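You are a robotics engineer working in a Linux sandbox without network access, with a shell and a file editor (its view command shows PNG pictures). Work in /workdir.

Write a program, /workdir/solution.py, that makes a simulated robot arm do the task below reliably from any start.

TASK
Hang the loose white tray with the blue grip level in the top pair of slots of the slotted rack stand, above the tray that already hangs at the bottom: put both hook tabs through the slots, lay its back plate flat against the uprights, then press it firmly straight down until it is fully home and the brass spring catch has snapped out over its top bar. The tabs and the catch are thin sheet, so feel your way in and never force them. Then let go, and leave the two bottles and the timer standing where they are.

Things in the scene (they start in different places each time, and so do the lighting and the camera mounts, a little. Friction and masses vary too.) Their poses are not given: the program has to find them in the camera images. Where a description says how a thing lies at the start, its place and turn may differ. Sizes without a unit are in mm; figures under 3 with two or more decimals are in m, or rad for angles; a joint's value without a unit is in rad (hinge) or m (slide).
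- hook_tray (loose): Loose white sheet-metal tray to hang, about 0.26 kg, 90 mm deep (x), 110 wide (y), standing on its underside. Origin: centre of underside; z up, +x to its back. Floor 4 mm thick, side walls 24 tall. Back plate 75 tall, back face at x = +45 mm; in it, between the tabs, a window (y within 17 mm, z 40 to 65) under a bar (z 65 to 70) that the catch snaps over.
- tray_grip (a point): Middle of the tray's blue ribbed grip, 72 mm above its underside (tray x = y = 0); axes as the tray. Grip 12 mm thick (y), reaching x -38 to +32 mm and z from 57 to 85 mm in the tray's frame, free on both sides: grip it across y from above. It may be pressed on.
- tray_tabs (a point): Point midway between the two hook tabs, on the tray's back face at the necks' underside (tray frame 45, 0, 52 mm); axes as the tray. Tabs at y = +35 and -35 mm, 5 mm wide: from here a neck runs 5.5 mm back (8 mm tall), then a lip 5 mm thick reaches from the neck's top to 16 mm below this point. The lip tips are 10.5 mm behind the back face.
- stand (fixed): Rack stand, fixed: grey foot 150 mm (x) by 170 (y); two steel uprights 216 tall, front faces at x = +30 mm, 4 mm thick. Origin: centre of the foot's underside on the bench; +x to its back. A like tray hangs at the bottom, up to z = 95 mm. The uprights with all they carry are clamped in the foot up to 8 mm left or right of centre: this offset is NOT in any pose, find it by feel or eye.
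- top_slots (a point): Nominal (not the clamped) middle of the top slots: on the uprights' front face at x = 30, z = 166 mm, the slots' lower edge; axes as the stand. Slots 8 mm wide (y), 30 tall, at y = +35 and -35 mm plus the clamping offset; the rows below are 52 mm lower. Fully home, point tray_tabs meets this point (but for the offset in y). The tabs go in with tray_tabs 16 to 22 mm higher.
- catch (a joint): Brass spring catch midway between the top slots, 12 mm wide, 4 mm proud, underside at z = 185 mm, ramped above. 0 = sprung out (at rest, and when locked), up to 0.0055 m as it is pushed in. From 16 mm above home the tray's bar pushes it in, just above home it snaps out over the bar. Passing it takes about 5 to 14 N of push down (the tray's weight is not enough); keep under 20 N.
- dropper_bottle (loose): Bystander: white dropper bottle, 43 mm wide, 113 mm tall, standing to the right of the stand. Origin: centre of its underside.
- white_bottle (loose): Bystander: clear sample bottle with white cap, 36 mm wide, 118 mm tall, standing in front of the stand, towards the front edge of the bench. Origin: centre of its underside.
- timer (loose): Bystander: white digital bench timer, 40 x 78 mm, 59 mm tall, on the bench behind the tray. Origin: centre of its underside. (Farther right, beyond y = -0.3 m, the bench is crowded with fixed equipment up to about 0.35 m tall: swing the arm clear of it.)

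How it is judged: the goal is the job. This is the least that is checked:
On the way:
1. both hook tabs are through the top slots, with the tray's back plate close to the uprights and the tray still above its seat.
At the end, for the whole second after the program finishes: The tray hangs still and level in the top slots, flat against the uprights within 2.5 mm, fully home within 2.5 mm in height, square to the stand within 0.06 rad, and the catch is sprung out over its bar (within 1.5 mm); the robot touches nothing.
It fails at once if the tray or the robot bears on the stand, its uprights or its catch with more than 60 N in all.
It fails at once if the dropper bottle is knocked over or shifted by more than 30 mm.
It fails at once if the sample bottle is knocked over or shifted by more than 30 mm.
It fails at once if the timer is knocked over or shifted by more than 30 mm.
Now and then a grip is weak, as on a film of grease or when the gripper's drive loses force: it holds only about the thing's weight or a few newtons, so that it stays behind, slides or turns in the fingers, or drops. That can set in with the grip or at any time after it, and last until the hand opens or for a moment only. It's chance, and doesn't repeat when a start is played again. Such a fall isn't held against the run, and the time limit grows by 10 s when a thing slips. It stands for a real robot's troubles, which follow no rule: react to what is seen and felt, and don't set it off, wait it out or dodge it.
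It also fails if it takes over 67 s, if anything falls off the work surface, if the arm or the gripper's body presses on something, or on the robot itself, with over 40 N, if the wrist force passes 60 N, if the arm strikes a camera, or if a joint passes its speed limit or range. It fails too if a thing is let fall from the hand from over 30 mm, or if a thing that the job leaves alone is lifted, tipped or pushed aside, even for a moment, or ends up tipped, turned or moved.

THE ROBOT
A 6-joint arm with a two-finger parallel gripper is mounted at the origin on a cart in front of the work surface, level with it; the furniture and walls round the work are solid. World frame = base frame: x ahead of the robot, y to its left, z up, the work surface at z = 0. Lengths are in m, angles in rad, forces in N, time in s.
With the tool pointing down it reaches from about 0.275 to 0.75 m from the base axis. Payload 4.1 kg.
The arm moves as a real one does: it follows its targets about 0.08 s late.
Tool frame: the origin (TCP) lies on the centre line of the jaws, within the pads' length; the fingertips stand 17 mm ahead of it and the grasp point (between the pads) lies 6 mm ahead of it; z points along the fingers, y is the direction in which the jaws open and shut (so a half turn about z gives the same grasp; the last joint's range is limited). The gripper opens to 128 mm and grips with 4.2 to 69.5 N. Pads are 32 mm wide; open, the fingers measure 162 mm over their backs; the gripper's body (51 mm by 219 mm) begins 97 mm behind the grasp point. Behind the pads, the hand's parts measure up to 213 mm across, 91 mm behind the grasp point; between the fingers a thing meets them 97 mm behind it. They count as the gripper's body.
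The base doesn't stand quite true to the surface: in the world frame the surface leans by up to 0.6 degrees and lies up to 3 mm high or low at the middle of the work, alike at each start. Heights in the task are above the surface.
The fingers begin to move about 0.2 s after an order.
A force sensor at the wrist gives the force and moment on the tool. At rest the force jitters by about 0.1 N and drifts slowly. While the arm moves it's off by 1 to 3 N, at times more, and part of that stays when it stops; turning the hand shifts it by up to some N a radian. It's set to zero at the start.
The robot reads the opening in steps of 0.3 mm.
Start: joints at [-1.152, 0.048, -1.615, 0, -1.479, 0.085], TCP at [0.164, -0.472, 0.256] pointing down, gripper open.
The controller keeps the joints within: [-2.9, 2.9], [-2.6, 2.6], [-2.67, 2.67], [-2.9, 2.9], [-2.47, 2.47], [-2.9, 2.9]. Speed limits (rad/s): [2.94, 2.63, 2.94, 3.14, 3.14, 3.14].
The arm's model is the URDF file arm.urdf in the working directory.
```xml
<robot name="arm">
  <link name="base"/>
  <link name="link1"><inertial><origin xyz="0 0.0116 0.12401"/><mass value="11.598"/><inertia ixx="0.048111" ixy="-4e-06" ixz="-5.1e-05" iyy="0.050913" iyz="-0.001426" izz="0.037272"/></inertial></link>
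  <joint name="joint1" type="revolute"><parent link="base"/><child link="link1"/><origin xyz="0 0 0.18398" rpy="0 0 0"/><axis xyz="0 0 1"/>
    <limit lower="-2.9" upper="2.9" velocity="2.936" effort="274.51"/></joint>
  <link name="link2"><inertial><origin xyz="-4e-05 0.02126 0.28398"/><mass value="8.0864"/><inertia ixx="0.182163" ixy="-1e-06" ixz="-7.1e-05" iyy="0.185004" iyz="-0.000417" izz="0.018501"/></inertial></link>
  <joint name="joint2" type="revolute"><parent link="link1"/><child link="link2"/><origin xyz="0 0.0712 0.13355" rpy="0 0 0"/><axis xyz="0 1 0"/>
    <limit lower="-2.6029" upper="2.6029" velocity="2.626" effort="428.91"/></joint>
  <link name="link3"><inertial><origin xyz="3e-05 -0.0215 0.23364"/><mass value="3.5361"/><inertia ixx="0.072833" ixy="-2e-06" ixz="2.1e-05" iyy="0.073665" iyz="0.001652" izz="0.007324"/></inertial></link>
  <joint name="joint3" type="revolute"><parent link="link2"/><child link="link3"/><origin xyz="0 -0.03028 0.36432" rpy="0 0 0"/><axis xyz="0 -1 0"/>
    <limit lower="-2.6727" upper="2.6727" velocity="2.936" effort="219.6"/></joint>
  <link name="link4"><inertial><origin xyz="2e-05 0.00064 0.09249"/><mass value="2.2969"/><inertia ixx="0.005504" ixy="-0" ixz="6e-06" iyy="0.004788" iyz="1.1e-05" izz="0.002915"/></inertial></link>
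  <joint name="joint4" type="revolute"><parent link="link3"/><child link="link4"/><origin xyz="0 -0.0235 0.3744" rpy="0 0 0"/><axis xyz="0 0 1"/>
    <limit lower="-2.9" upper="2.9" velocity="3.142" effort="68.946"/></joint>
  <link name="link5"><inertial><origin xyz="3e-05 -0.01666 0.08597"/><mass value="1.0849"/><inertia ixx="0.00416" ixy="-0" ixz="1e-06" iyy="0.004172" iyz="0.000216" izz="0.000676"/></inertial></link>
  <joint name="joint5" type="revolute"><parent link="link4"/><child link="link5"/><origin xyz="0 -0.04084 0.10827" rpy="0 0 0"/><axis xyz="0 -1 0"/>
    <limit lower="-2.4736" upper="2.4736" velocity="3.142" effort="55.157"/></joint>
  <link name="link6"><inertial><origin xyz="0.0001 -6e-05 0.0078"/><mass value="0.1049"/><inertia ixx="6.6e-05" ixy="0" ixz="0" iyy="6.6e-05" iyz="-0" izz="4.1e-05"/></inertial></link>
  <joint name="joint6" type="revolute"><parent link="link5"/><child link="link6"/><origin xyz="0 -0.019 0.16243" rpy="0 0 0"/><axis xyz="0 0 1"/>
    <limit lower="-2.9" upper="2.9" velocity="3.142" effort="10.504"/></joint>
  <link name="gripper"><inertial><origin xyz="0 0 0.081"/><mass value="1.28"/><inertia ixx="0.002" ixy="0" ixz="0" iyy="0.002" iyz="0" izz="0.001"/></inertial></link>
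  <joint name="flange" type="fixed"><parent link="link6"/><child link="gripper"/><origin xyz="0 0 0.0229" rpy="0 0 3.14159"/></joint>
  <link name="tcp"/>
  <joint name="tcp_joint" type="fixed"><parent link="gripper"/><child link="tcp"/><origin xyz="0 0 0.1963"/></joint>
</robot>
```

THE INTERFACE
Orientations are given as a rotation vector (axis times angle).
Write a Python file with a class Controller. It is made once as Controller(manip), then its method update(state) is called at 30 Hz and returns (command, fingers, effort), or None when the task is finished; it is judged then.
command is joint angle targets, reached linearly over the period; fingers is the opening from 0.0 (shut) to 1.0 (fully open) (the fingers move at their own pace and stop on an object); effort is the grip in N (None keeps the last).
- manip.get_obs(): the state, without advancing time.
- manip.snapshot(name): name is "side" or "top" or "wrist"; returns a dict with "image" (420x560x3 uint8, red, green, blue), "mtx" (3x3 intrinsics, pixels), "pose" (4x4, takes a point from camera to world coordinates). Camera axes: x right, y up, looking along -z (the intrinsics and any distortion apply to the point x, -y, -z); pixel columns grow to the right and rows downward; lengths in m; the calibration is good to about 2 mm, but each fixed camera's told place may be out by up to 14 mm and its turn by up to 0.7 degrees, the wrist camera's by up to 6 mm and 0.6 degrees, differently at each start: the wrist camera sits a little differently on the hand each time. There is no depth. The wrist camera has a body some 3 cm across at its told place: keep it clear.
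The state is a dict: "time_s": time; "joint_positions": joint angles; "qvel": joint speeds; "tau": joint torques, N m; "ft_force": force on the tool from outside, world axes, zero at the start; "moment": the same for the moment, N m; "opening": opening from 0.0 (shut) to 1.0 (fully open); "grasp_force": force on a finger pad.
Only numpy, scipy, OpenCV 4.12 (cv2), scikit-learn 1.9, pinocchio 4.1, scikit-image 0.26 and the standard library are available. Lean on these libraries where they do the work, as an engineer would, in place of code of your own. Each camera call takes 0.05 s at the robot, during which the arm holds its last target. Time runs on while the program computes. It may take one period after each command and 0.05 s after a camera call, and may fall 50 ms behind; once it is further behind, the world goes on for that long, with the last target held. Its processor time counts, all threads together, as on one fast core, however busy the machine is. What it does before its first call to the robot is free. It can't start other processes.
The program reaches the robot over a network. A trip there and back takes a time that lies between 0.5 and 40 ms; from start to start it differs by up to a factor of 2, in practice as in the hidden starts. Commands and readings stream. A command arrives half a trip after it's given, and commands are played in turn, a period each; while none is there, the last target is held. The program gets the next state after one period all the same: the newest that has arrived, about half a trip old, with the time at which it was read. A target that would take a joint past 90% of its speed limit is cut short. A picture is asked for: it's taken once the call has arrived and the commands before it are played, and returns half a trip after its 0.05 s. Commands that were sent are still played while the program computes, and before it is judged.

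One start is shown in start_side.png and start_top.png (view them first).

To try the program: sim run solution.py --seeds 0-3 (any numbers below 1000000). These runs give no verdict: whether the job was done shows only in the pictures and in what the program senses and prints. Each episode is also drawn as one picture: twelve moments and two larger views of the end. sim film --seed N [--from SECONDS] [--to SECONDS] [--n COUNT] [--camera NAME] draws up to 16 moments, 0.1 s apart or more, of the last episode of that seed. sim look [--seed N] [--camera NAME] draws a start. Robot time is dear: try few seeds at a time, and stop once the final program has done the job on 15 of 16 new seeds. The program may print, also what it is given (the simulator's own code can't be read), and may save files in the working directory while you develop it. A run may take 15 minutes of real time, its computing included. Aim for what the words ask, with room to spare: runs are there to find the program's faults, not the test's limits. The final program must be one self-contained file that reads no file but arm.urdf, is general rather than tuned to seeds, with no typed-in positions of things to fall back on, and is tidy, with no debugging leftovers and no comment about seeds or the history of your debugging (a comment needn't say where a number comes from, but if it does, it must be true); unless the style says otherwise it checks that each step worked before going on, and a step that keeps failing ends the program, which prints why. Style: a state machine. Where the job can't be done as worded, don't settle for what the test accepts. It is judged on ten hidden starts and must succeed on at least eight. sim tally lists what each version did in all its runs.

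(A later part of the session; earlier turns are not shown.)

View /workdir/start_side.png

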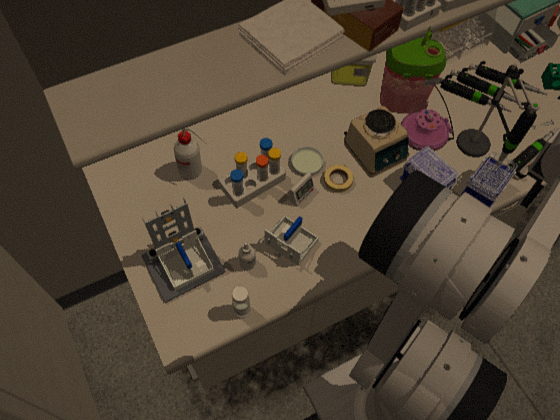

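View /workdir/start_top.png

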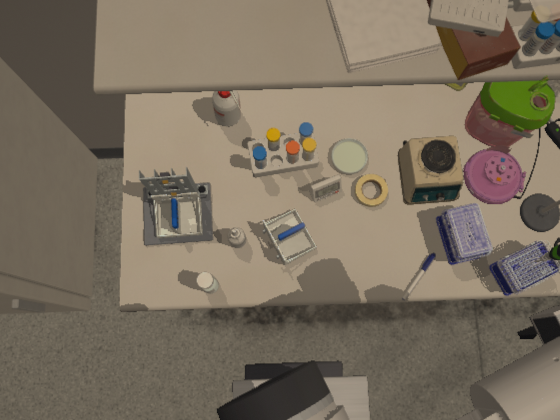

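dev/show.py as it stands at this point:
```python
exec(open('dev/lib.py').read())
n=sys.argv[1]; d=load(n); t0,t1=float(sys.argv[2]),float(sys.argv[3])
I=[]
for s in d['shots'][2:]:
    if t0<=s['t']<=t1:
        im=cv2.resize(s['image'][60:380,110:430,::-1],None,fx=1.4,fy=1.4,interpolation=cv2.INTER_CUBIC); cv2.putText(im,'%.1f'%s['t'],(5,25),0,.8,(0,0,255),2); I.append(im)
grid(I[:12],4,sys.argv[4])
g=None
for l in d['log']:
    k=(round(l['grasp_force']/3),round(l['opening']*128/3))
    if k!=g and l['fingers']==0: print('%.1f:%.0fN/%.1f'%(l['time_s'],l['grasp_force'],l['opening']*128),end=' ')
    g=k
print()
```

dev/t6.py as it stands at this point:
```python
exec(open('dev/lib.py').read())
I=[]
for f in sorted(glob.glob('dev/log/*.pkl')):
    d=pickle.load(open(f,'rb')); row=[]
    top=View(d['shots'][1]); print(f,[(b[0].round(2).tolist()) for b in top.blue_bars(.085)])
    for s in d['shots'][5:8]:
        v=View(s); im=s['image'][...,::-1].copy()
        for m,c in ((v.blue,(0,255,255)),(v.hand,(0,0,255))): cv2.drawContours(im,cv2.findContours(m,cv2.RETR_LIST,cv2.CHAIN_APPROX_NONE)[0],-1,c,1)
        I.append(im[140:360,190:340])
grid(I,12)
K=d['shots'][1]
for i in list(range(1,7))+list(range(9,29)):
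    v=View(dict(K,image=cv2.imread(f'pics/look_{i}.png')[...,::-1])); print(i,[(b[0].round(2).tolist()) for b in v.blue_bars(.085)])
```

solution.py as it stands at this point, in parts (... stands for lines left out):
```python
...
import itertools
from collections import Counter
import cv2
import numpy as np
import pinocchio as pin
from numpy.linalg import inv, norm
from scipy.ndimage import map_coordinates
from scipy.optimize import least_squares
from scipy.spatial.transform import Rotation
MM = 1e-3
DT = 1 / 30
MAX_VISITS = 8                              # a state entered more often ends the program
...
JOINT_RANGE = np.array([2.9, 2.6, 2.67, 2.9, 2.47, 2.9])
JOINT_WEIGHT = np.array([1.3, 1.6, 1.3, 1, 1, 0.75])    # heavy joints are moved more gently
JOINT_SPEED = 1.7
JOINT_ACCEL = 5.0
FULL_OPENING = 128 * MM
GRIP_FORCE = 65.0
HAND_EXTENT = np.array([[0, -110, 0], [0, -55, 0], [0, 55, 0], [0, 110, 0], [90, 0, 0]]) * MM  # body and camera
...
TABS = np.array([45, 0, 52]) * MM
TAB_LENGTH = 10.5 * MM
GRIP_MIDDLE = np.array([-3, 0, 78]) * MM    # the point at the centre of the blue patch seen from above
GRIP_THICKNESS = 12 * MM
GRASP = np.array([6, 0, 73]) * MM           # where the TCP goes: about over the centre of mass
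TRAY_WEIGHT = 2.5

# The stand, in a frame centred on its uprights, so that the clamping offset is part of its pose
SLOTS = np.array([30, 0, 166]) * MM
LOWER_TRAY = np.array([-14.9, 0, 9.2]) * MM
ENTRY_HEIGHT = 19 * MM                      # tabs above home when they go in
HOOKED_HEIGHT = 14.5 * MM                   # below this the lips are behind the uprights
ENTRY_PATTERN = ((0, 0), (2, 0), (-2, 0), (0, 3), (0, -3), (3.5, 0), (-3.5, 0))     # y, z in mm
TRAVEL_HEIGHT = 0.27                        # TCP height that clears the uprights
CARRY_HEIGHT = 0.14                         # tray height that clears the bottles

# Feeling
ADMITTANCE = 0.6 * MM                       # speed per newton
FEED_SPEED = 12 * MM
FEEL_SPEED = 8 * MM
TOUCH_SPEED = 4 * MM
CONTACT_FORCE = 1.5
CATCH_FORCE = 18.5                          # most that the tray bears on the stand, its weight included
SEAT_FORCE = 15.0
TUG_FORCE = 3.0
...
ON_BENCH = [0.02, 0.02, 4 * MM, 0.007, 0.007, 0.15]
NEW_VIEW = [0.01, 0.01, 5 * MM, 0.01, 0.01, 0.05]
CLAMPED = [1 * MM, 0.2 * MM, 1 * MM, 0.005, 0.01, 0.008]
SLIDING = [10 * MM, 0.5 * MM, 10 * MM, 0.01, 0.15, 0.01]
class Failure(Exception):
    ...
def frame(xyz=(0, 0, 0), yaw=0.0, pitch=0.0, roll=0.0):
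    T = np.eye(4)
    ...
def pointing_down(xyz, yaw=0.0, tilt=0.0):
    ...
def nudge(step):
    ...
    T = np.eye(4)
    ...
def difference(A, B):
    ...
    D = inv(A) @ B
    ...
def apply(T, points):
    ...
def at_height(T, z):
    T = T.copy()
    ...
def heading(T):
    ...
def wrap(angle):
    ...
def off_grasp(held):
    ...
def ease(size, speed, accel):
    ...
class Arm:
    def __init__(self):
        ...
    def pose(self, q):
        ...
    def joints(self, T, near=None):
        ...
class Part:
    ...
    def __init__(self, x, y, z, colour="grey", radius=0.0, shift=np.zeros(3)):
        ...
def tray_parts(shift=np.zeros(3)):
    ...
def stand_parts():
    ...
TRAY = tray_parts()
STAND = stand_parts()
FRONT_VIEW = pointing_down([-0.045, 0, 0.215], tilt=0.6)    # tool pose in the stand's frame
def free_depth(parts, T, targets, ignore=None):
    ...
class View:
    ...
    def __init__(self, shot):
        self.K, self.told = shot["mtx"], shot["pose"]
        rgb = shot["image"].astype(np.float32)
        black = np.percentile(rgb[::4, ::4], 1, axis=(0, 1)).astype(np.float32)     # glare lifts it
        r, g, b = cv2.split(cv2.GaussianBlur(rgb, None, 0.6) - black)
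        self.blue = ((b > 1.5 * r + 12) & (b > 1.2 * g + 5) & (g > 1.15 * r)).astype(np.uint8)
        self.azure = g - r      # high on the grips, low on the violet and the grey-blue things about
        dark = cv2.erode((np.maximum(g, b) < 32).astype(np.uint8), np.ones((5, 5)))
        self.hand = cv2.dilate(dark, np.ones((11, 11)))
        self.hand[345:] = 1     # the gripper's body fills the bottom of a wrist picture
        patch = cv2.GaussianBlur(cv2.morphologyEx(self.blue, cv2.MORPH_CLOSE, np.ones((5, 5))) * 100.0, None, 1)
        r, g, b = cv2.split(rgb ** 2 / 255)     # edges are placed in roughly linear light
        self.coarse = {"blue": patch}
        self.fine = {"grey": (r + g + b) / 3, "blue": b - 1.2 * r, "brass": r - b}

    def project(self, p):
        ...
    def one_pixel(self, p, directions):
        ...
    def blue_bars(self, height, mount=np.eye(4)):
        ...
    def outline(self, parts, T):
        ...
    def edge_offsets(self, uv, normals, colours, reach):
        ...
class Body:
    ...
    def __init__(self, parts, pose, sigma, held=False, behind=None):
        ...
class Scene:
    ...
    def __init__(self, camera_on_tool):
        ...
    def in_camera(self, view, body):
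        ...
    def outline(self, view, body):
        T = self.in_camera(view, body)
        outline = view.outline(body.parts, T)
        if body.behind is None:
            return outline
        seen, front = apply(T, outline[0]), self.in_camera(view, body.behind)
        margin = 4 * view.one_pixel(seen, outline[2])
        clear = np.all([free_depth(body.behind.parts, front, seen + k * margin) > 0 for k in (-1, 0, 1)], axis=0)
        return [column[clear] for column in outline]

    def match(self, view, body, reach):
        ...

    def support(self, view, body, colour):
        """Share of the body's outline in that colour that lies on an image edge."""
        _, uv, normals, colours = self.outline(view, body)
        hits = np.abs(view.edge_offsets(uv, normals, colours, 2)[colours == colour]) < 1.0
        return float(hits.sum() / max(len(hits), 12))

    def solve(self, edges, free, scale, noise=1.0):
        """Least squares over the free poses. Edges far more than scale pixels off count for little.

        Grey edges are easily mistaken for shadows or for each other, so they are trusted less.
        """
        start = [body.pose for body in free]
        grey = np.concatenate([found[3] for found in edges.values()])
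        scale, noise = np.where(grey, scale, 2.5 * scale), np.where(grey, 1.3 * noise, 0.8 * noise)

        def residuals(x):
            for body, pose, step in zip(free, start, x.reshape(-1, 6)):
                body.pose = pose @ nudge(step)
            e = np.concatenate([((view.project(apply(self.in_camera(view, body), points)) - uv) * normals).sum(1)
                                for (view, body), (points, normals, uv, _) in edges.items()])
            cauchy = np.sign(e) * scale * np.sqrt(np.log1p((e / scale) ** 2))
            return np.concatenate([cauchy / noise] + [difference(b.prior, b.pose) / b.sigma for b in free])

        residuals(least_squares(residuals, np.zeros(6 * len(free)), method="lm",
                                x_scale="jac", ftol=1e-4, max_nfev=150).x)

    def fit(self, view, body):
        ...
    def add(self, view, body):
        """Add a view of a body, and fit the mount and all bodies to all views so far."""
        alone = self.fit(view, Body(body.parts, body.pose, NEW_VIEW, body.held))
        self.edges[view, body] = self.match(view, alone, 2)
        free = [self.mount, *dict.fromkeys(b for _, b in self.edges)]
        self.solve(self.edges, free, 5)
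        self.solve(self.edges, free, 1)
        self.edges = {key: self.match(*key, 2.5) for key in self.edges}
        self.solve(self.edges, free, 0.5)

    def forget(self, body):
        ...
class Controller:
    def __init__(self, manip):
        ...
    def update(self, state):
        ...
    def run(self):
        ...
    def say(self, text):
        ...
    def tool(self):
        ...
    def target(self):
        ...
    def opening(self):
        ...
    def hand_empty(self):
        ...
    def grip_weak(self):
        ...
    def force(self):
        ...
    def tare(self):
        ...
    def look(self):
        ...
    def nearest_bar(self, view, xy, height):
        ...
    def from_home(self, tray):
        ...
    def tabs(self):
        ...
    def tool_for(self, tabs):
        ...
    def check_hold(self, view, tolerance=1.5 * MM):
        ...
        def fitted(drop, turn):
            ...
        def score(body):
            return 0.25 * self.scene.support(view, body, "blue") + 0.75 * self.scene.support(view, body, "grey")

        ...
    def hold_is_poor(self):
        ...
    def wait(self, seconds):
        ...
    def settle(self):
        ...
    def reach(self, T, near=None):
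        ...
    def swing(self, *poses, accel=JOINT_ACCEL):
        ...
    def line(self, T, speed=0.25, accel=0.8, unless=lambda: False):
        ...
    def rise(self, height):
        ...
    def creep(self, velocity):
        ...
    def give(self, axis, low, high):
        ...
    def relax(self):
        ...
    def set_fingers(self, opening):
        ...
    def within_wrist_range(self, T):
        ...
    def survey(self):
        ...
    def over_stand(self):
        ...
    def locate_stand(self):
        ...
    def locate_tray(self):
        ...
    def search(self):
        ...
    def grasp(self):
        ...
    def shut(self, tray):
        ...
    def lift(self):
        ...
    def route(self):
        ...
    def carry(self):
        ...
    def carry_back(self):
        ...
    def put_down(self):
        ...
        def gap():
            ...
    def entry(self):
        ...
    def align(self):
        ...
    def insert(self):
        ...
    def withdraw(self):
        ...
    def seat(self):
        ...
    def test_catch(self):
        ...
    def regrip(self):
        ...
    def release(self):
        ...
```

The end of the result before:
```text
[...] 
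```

```bash
cd /workdir; grep -A22 "seed 15: ran" dev/all.txt | grep DBG; python - <<'E'
exec(open('dev/lib.py').read())
d=load('1b2163')
sc=Scene(d['X']); sc.mount.pose=d['mount']
V=[View(s) for s in d['shots'][2:]]
st=Body(STAND,d['stand'],ON_BENCH); tr=Body(TRAY,d['tray'],ON_BENCH); h=Body(TRAY,d['held'],CLAMPED,True)
grid([draw(sc,V[0],st,w=200),draw(sc,V[1],st,w=200),draw(sc,V[7],st,w=200),draw(sc,V[3],tr,w=200),draw(sc,V[4],tr,w=200),draw(sc,V[7],h,w=200)],3)
trace(d,17.6,18.8,2); print(off_grasp(d['held']),difference(np.eye(4),d['stand']),difference(np.eye(4),d['tray']))
E
```

View /tmp/a.png

```text
      6.6 s  DBG stand [0.96, 0.73, 0.81, 0.55, 0.97, 0.49]
      8.7 s  DBG tray scores [0.48 0.87] blue 0.99
     10.4 s  DBG mount [ 0.0023 -0.0015  0.0011  0.0066 -0.0113 -0.0038] 0.94 0.88
     13.1 s  DBG hold shift 0.9 turn 0.002 score 0.65 0.87
     14.7 s  DBG hold shift 0.9 turn 0.001 score 0.85 0.87
     17.5 s  DBG hold shift 0.3 turn 0.002 score 0.86 0.86
     18.2 s  DBG in [-11.1   0.5  19. ] [-1.5  0.4  0.3]
     19.1 s  DBG hold shift 0.3 turn 0.002 score 0.86 0.87
17.70 [-15.3  -0.1  19.6] [-15.5  -0.   19. ] [0. 0. 0.] [0. 0. 0.] 11.8 65.0
17.77 [-15.2  -0.2  19.6] [-15.1  -0.   19. ] [ 0.1 -0.2 -0.1] [ 0.01  0.   -0.01] 11.8 65.0
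17.83 [-15.2  -0.2  19.6] [-14.3  -0.   19. ] [ 0.1 -0.2 -0.2] [-0.    0.   -0.01] 11.8 65.0
17.90 [-15.2  -0.1  19.6] [-13.5  -0.   19. ] [-0.2 -0.2 -0.2] [-0.02  0.02  0.  ] 11.8 65.0
17.97 [-14.7   0.2  19.7] [-12.7  -0.   19. ] [-0.3 -0.1  0.3] [-0.    0.03 -0.02] 11.8 65.0
18.03 [-13.8   0.5  19.7] [-11.9  -0.   19. ] [-0.1 -0.1  0.1] [ 0.01  0.02 -0.01] 11.8 65.0
18.10 [-12.8   0.7  19.5] [-11.4  -0.   19. ] [-0.1 -0.2 -0. ] [ 0.01  0.   -0.01] 11.8 65.0
18.17 [-11.8   0.6  19.3] [-11.1  -0.   19. ] [ 0.2 -0.4  0. ] [ 0.02 -0.03 -0.01] 11.8 65.0
18.23 [-11.1   0.5  19. ] [-11.2  -0.   19. ] [-1.5  0.2  0.2] [ 0.09  0.44 -0.06] 11.8 65.0
18.30 [-11.1   0.1  18.7] [-11.8  -0.   19. ] [-1.4 -0.2  0.1] [ 0.03  0.38 -0.03] 11.8 65.0
18.37 [-11.1   0.1  18.6] [-12.3  -0.   19. ] [-1.1 -0.2 -0.3] [ 0.04  0.34 -0.05] 11.8 65.0
18.43 [-11.3  -0.1  18.7] [-12.8  -0.   19. ] [ 0.3 -0.2 -0.2] [ 0.02  0.01 -0.  ] 11.8 65.0
18.50 [-11.8  -0.4  18.8] [-13.4  -0.   19. ] [ 0.3 -0.  -0.1] [-0.   -0.02  0.01] 11.8 65.0
18.57 [-12.5  -0.5  18.9] [-13.9  -0.   19. ] [-0.  -0.3 -0.2] [ 0.01  0.   -0.01] 11.8 65.0
18.63 [-13.2  -0.5  19. ] [-14.2   0.   19. ] [-0.1 -0.  -0.1] [ 0.    0.01 -0.  ] 11.8 65.0
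18.70 [-13.8  -0.4  19.1] [-14.5   0.5  19. ] [ 0.1 -0.1 -0.1] [-0.    0.02 -0.01] 11.8 65.0
18.77 [-14.3  -0.2  19.2] [-15.1   1.4  19. ] [-0.  -0.3 -0.3] [-0.01  0.01 -0.  ] 11.8 65.0
[ 0.0001  0.0005 -0.0007 -0.0054 -0.0009 -0.0047] [ 0.5194  0.1682 -0.0038  0.0018  0.0084 -0.2719] [ 0.4046 -0.1542  0.0045  0.0007 -0.0145 -1.7387]
```

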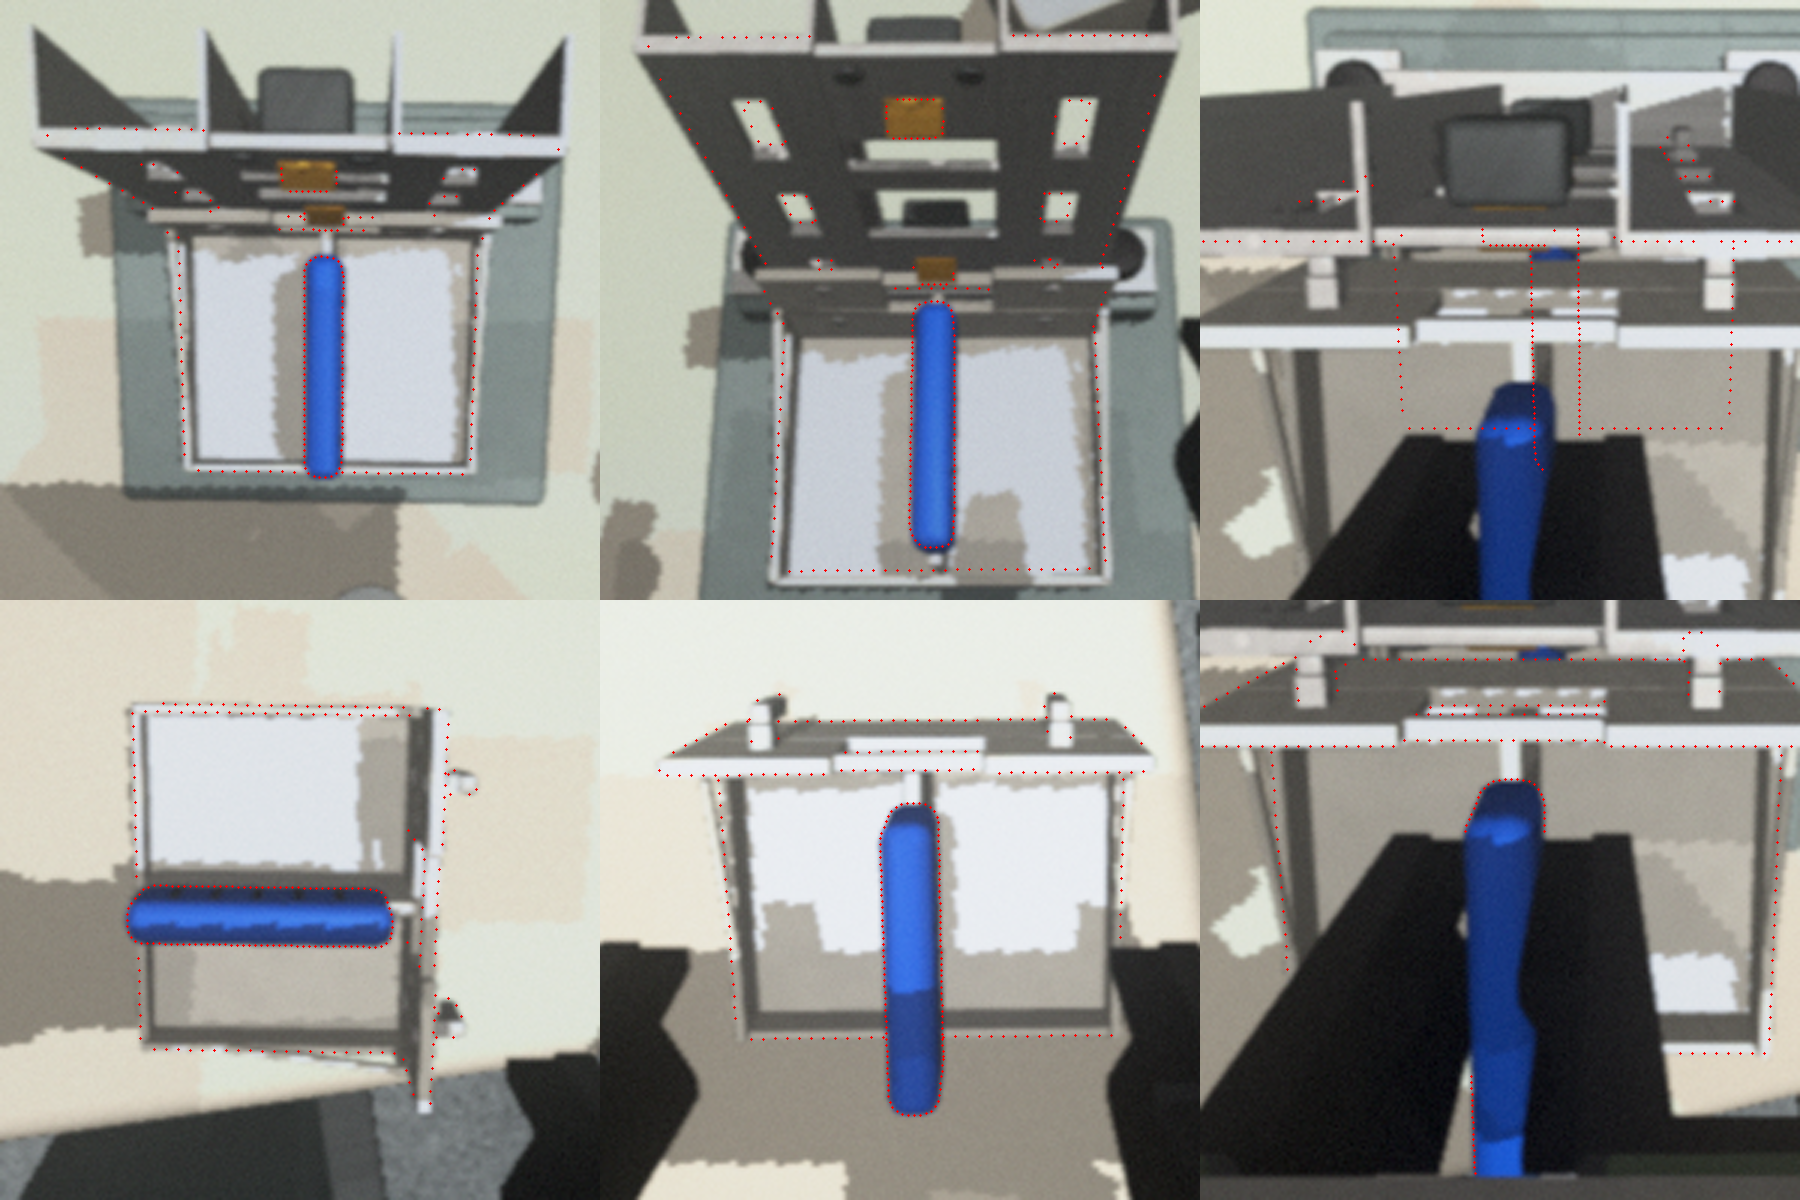

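```bash
cd /workdir; cat > dev/t7.py <<'E'
exec(open('dev/lib.py').read())
d=load('1b2163'); sc=Scene(d['X']); V=[View(s) for s in d['shots'][2:]]; mid=LOWER_TRAY+GRIP_MIDDLE
bar=min(V[0].blue_bars(mid[2]),key=lambda b:norm(b[0]-d['stand'][:2,3])); st=Body(STAND,frame([*bar[0],mid[2]],bar[1])@frame(-mid),ON_BENCH)
sup=lambda v,b:[round(sc.support(v,b,c),2) for c in ('blue','brass','grey')]
for v in V[:3]:
    for dz in (-10,-5,0,5,10):
        ray=v.told[:3,3]-apply(st.pose,np.array([0,0,.13])); ray/=norm(ray)
        b=Body(STAND,frame(ray*dz*MM)@st.pose,NEW_VIEW); sc.fit(v,b); print('  ',dz,difference(st.prior,b.pose),sup(v,b))
    sc.add(v,st); print(difference(st.prior,st.pose),difference(np.eye(4),sc.mount.pose),[sup(w,st) for w in V[:3]])
E
python dev/t7.py
```

```text
   -10 [-0.0018  0.0012 -0.011   0.006   0.0161  0.0004] [0.94, 0.77, 0.67]
   -5 [-0.0021  0.0014 -0.0063  0.009   0.0153  0.0016] [0.98, 0.82, 0.79]
   0 [-0.002   0.0014 -0.0054  0.0097  0.014   0.0021] [0.98, 0.82, 0.83]
   5 [-0.0018  0.0013 -0.0045  0.0097  0.0124  0.0012] [0.98, 0.86, 0.86]
   10 [-0.0015  0.0013 -0.0034  0.0093  0.0102  0.0012] [0.98, 0.82, 0.85]
[ 0.0016 -0.001  -0.0029  0.0044  0.0064  0.002 ] [-0.     -0.0008  0.0028  0.0082 -0.0055 -0.0014] [[0.98, 0.77, 0.82], [0.52, 0.81, 0.5], [0.93, 0.71, 0.81]]
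   -10 [ 0.0022 -0.0018 -0.0067  0.0022 -0.004  -0.0019] [0.74, 0.66, 0.47]
   -5 [-0.0001 -0.0018 -0.0047  0.002   0.0201  0.0007] [0.65, 0.97, 0.43]
   0 [-0.0002 -0.0018 -0.0041  0.0021  0.0187 -0.0005] [0.65, 0.97, 0.43]
   5 [-0.0002 -0.0018 -0.0037  0.0024  0.0173  0.0006] [0.62, 1.0, 0.45]
   10 [-0.0002 -0.0018 -0.0028  0.0032  0.0148  0.001 ] [0.6, 1.0, 0.47]
[-0.0016 -0.0014 -0.0045  0.0039  0.0087 -0.0018] [-0.0001 -0.0037  0.0014  0.0091 -0.0053 -0.0057] [[0.98, 0.73, 0.79], [0.54, 0.97, 0.49], [0.95, 0.71, 0.82]]
   -10 [-0.0023 -0.0019 -0.0097 -0.0014  0.0166 -0.0052] [0.95, 0.75, 0.79]
   -5 [-0.002  -0.0019 -0.0081 -0.0008  0.0142 -0.0048] [1.0, 0.75, 0.73]
   0 [-0.0013 -0.0019 -0.0047  0.0002  0.0079 -0.0036] [0.98, 0.76, 0.81]
   5 [-0.0011 -0.0019 -0.0033  0.0007  0.0061 -0.0035] [0.98, 0.73, 0.84]
   10 [-0.0006 -0.0018 -0.0012  0.0018  0.0023 -0.0028] [0.96, 0.78, 0.85]
[-0.0023 -0.0024 -0.0046  0.0032  0.0091 -0.0022] [ 0.0008 -0.0041  0.001   0.0081 -0.0054 -0.0053] [[0.96, 0.73, 0.81], [0.55, 0.97, 0.49], [0.95, 0.62, 0.82]]
```

```bash
cd /workdir; cat > dev/t8.py <<'E'
exec(open('dev/lib.py').read())
I=[]
for n in ('1b2163','4c6651','d5002b'):
    d=load(n); sc=Scene(d['X']); sc.mount.pose=d['mount']; V=[View(s) for s in d['shots'][2:]]
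    v=V[1]; b=Body(STAND,d['stand'],NEW_VIEW)
    for r in (6,5,4,4,3,3,2,2):
        P,N,uv,g=sc.match(v,b,r); m=g|(P[:,0]>.02); sc.solve({(v,b):(P[m],N[m],uv[m],g[m])},[b],r/4)
    print(difference(d['stand'],b.pose),[round(sc.support(v,b,c),2) for c in ('blue','brass','grey')])
    P,uv,N,C=sc.outline(v,b); o=v.edge_offsets(uv,N,C,4); f=5; c=np.array([210,100])
    im=cv2.resize(v.rgb[c[1]:c[1]+230,c[0]:c[0]+130,::-1],None,fx=f,fy=f,interpolation=cv2.INTER_CUBIC)
    for p,q in zip(uv,uv+o[:,None]*N):
        cv2.circle(im,tuple(np.round((p-c+.5)*f-.5).astype(int)),1,(0,0,255),-1)
        if np.isfinite(q).all(): cv2.circle(im,tuple(np.round((q-c+.5)*f-.5).astype(int)),1,(0,255,0),-1)
    I.append(im)
grid(I,3)
E
python dev/t8.py
```

View /tmp/a.png

```text
[-0.0019 -0.0017  0.008  -0.0078 -0.0111 -0.0053] [0.57, 1.0, 0.82]
[-0.0003 -0.0007  0.0021 -0.0042 -0.004  -0.005 ] [0.64, 1.0, 0.86]
[-0.0004 -0.0007  0.0017 -0.0039 -0.0016 -0.0019] [0.68, 1.0, 0.91]
```

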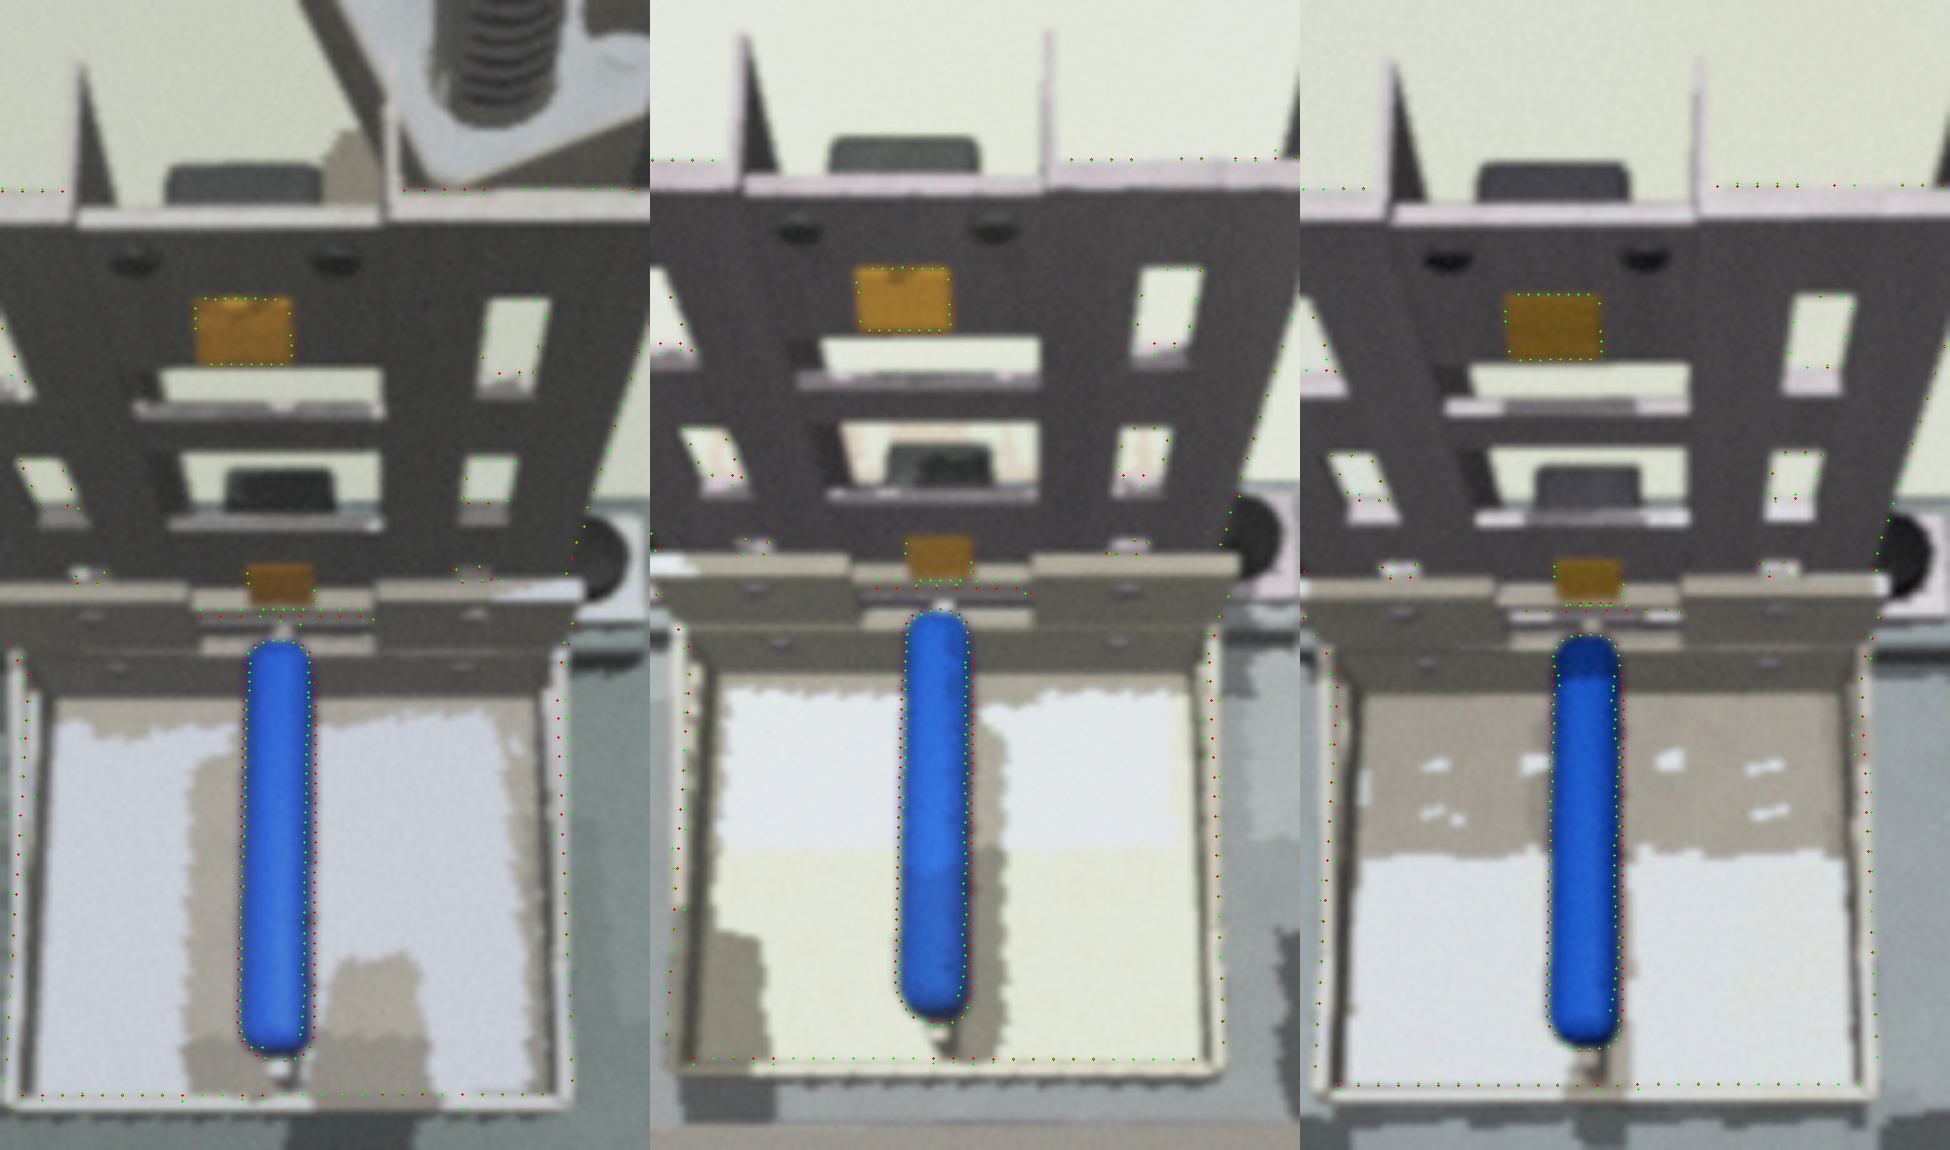

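```bash
cd /workdir; cat > dev/t9.py <<'E'
exec(open('dev/lib.py').read())
def chans(rgb):
    rgb=rgb.astype(np.float32); R,G,B=cv2.split(rgb); r,g,b=cv2.split(rgb**2/255)
    return {'cur':b-1.2*r,'-r':-r,'-R':-R,'B-R':B-R,'ratio':200*(B-R)/(B+R+20),'linratio':100*(b-r)/(b+r+5),'B-2R':B-2*R,'B-1.5R':B-1.5*R}
res={}
for f in sorted(glob.glob('dev/log/*.pkl')):
    d=pickle.load(open(f,'rb')); sc=Scene(d['X']); sc.mount.pose=d['mount']
    for i in (2,3,5,6):
        v=View(d['shots'][i]); st=i<5
        if not st and any('put_down' in m for t,m in d['said']) or '220332024' in f: continue
        b=Body(STAND if st else TRAY,d['stand' if st else 'tray'],NEW_VIEW)
        if st:
          for r in (6,5,4,4,3,3,2,2):
            P,N,uv,g=sc.match(v,b,r); m=g|(P[:,0]>.02); sc.solve({(v,b):(P[m],N[m],uv[m],g[m])},[b],r/4)
        P,uv,N,C=sc.outline(v,b); m=C=='blue'
        for k,c in chans(v.rgb).items():
            v.fine['blue']=c; o=v.edge_offsets(uv[m],N[m],C[m],3); ok=np.isfinite(o); A=np.c_[np.ones(ok.sum()),N[m][ok]]
            x=np.linalg.lstsq(A,o[ok],rcond=None)[0]; res.setdefault((k,st),[]).append([*x,np.std(o[ok]-A@x),ok.mean()])
for k,r in sorted(res.items(),key=lambda a:a[0][1]): print(k,np.mean(r,0).round(2),np.std(r,0).round(2))
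E
OMP_NUM_THREADS=1 python dev/t9.py
```

```text
('cur', False) [ 0.07 -0.01 -0.01  0.31  0.97] [0.15 0.09 0.13 0.24 0.13]
('-r', False) [ 0.23 -0.07  0.06  0.3   0.97] [0.09 0.23 0.14 0.2  0.14]
('-R', False) [-0.13 -0.05  0.02  0.27  0.98] [0.12 0.18 0.16 0.26 0.1 ]
('B-R', False) [-0.51 -0.1  -0.02  0.26  0.97] [0.26 0.16 0.28 0.26 0.13]
('ratio', False) [-0.76 -0.1   0.01  0.27  0.97] [0.31 0.17 0.2  0.31 0.16]
('linratio', False) [-0.49 -0.1   0.01  0.27  0.96] [0.24 0.16 0.22 0.3  0.18]
('B-2R', False) [-0.26 -0.06 -0.01  0.22  0.98] [0.21 0.13 0.14 0.24 0.11]
('B-1.5R', False) [-0.3  -0.09 -0.03  0.22  0.97] [0.32 0.19 0.13 0.22 0.13]
('cur', True) [-0.49 -0.12  0.08  0.36  1.  ] [0.21 0.21 0.37 0.14 0.  ]
('-r', True) [0.16 0.08 0.1  0.27 1.  ] [0.15 0.33 0.29 0.11 0.  ]
('-R', True) [-0.24  0.05  0.09  0.21  1.  ] [0.14 0.31 0.25 0.1  0.  ]
('B-R', True) [-0.81 -0.09 -0.16  0.23  1.  ] [0.16 0.23 0.31 0.08 0.  ]
('ratio', True) [-0.86 -0.04 -0.07  0.23  1.  ] [0.13 0.26 0.23 0.03 0.  ]
('linratio', True) [-0.58 -0.03 -0.05  0.23  1.  ] [0.1  0.26 0.25 0.05 0.  ]
('B-2R', True) [-0.49  0.01  0.05  0.17  1.  ] [0.1  0.24 0.23 0.05 0.  ]
('B-1.5R', True) [-0.6  -0.03  0.02  0.18  1.  ] [0.12 0.23 0.22 0.05 0.  ]
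```

```bash
cd /workdir; python - <<'E'
s=open('solution.py').read()
def rep(a,b):
    global s
    assert s.count(a)==1,(s.count(a),a)
    s=s.replace(a,b)
rep('"blue": b - 1.2 * r','"blue": 0.25 * b - r')
rep("np.where(grey, scale, 2.5 * scale), np.where(grey, 1.3 * noise, 0.8 * noise)","np.where(grey, scale, 2 * scale), np.where(grey, 1.2 * noise, noise)")
rep('''        alone = self.fit(view, Body(body.parts, body.pose, NEW_VIEW, body.held))
''','''        T = self.in_camera(view, body)
        nearer = body.pose @ frame(8 * MM * inv(T)[:3, 3] / norm(T[:3, 3]))
        alone = max((self.fit(view, Body(body.parts, start, NEW_VIEW, body.held)) for start in (body.pose, nearer)),
                    key=lambda fit: self.score(view, fit))
''')
rep('''    def solve(self, edges''','''    def score(self, view, body):
        return 0.25 * self.support(view, body, "blue") + 0.75 * self.support(view, body, "grey")

    def solve(self, edges''')
rep('''            return 0.25 * self.scene.support(view, body, "blue") + 0.75 * self.scene.support(view, body, "grey")
''','''            return self.scene.score(view, body)
''')
rep("((0, 0), (2, 0), (-2, 0), (0, 3), (0, -3), (3.5, 0), (-3.5, 0))","((0, 0), (0, 4), (0, -4), (2, 0), (-2, 0), (0, 8), (0, -8))")
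open('solution.py','w').write(s)
E
cat > dev/rall.py <<'E'
exec(open('dev/lib.py').read())
from multiprocessing import Pool
def one(f):
    d=pickle.load(open(f,'rb')); sc=Scene(d['X']); arm=Arm(); sh=d['shots'][2:]
    V=[View(s) for s in sh[:8]]; mid=LOWER_TRAY+GRIP_MIDDLE
    near=lambda v,xy,z:min(v.blue_bars(z,sc.mount.pose),key=lambda b:norm(b[0]-xy))
    bar=near(V[0],d['stand'][:2,3],mid[2]); st=Body(STAND,frame([*bar[0],mid[2]],bar[1])@frame(-mid),ON_BENCH)
    for v in V[:3]: sc.add(v,st)
    bar=near(V[3],apply(V[3].told,np.array([0,0,-.28]))[:2],.078)
    G=[sc.fit(V[3],Body(TRAY,frame([*bar[0],.078],bar[1]+t)@frame(-GRIP_MIDDLE),ON_BENCH)) for t in (0,np.pi)]
    s=[sc.support(V[3],g,'grey') for g in G]; tr=G[np.argmax(s)]
    sc.add(V[3],tr); sc.add(V[4],tr)
    o='%s or %.2f %.2f'%(f[8:14],max(s),min(s))
    T=arm.pose([l for l in d['log'] if l['fingers']==0][0]['joint_positions'])
    h=Body(TRAY,pointing_down([0,0,0])@nudge(off_grasp(inv(T)@tr.pose)*[1,0,1,0,1,0])@frame(-GRASP),CLAMPED,True)
    clean=not any('put_down' in m for t,m in d['said'])
    if clean:
        b=sc.fit(V[5],Body(TRAY,h.pose,SLIDING,True,st)); o+=' lift shift %.1f'%(norm(apply(b.pose,TABS)-apply(h.pose,TABS))/MM)
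        sc.add(V[5],h)
    o+=' sup '+' '.join('%.2f/%.2f'%(sc.support(v,b,'blue'),sc.support(v,b,'grey')) for v,b in ((V[0],st),(V[1],st),(V[4],tr)))+' z %5.1f %5.1f'%(st.pose[2,3]/MM,tr.pose[2,3]/MM)
    if clean:
      for k in ('DBG in','DBG seat'):
        for t,m in d['said']:
            if m.startswith(k):
                l=min(d['log'],key=lambda l:abs(l['time_s']-t)); o+=' %s %s'%(k[4:],((apply(inv(st.pose)@arm.pose(l['joint_positions'])@h.pose,TABS)-SLOTS)/MM).round(1)); break
    return o
with Pool(4) as p: print('\n'.join(p.map(one,sys.argv[1:] or sorted(glob.glob('dev/log/*.pkl')))))
E
OMP_NUM_THREADS=1 python dev/rall.py
```

```text
1b2163 or 0.89 0.57 lift shift 0.5 sup 1.00/0.89 1.00/0.82 1.00/0.84 z   0.1  -0.0 in [-9.8  0.7  9.7]
220038 or 0.95 0.54 lift shift 0.2 sup 1.00/0.86 1.00/0.81 1.00/0.94 z  -1.2   0.6
220331 or 0.75 0.26 sup 0.99/0.84 1.00/0.88 1.00/0.90 z   0.1   0.8
220331 or 0.82 0.48 lift shift 0.7 sup 1.00/0.89 1.00/0.88 1.00/0.79 z  -0.2   0.6 in [ 0.2  0.  18.9] seat [ 0.4  0.3 -0.8]
220332 or 0.85 0.58 lift shift 0.8 sup 1.00/0.91 1.00/0.90 0.93/0.84 z  -1.3  -0.7 in [-10.7  -0.2  26.8]
301c5a or 0.93 0.43 lift shift 0.7 sup 1.00/0.86 1.00/0.89 1.00/0.82 z   0.0   0.1 in [ 0.3 -0.1 18. ] seat [ 0.5 -0.1 -1.2]
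3c2c22 or 0.77 0.54 sup 1.00/0.83 1.00/0.85 1.00/0.83 z  -0.6   0.3
4c6651 or 0.82 0.52 lift shift 0.3 sup 1.00/0.89 1.00/0.84 1.00/0.82 z  -0.2   0.2 in [ 0.3 -0.4 16.8] seat [ 0.4 -0.2 -0.3]
4df390 or 0.96 0.62 lift shift 0.5 sup 1.00/0.87 1.00/0.87 1.00/0.98 z   0.0   1.5 in [ 0.2 -0.4 18.5] seat [ 0.4 -0.  -1.3]
59e8e6 or 0.83 0.53 sup 1.00/0.88 1.00/0.88 0.99/0.70 z   0.2  -0.7
70356f or 0.78 0.50 lift shift 0.3 sup 1.00/0.89 1.00/0.88 0.99/0.84 z  -0.3  -0.8 in [-0.2 -0.1 14.5] seat [-0.   0.4 -2.1]
79b551 or 0.82 0.47 lift shift 0.5 sup 1.00/0.88 1.00/0.80 1.00/0.84 z  -1.0  -0.4 in [-0.6 -0.1 17. ] seat [-0.6  0.2 -0.9]
80bb01 or 0.93 0.54 sup 0.95/0.90 1.00/0.89 0.90/0.80 z  -0.0   1.0
877c15 or 0.90 0.57 lift shift 0.5 sup 0.95/0.88 1.00/0.86 0.92/0.84 z   0.4   0.5 in [ 0.1 -0.3 18. ] seat [ 0.2 -0.2 -2.1]
9ced5d or 0.81 0.50 lift shift 0.4 sup 1.00/0.86 1.00/0.82 1.00/0.82 z  -0.2   0.6 in [-0.  -0.1 17.3] seat [ 0.1 -0.  -1.7]
a4db00 or 0.79 0.48 lift shift 0.3 sup 0.99/0.84 0.77/0.89 0.99/0.70 z  -1.3   0.6 in [ 0.  -0.3 18.2] seat [ 0.2 -0.2 -0.9]
a65c9b or 0.87 0.58 sup 0.99/0.88 0.90/0.73 0.91/0.79 z   0.4  -0.8
d5002b or 0.87 0.56 lift shift 0.6 sup 1.00/0.92 1.00/0.91 1.00/0.85 z  -1.1   0.1 in [ 0.  -0.2 16.5] seat [ 0.1  0.  -1.6]
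f3deff or 0.87 0.51 sup 1.00/0.80 0.98/0.92 1.00/0.91 z  -0.7  -0.5
```

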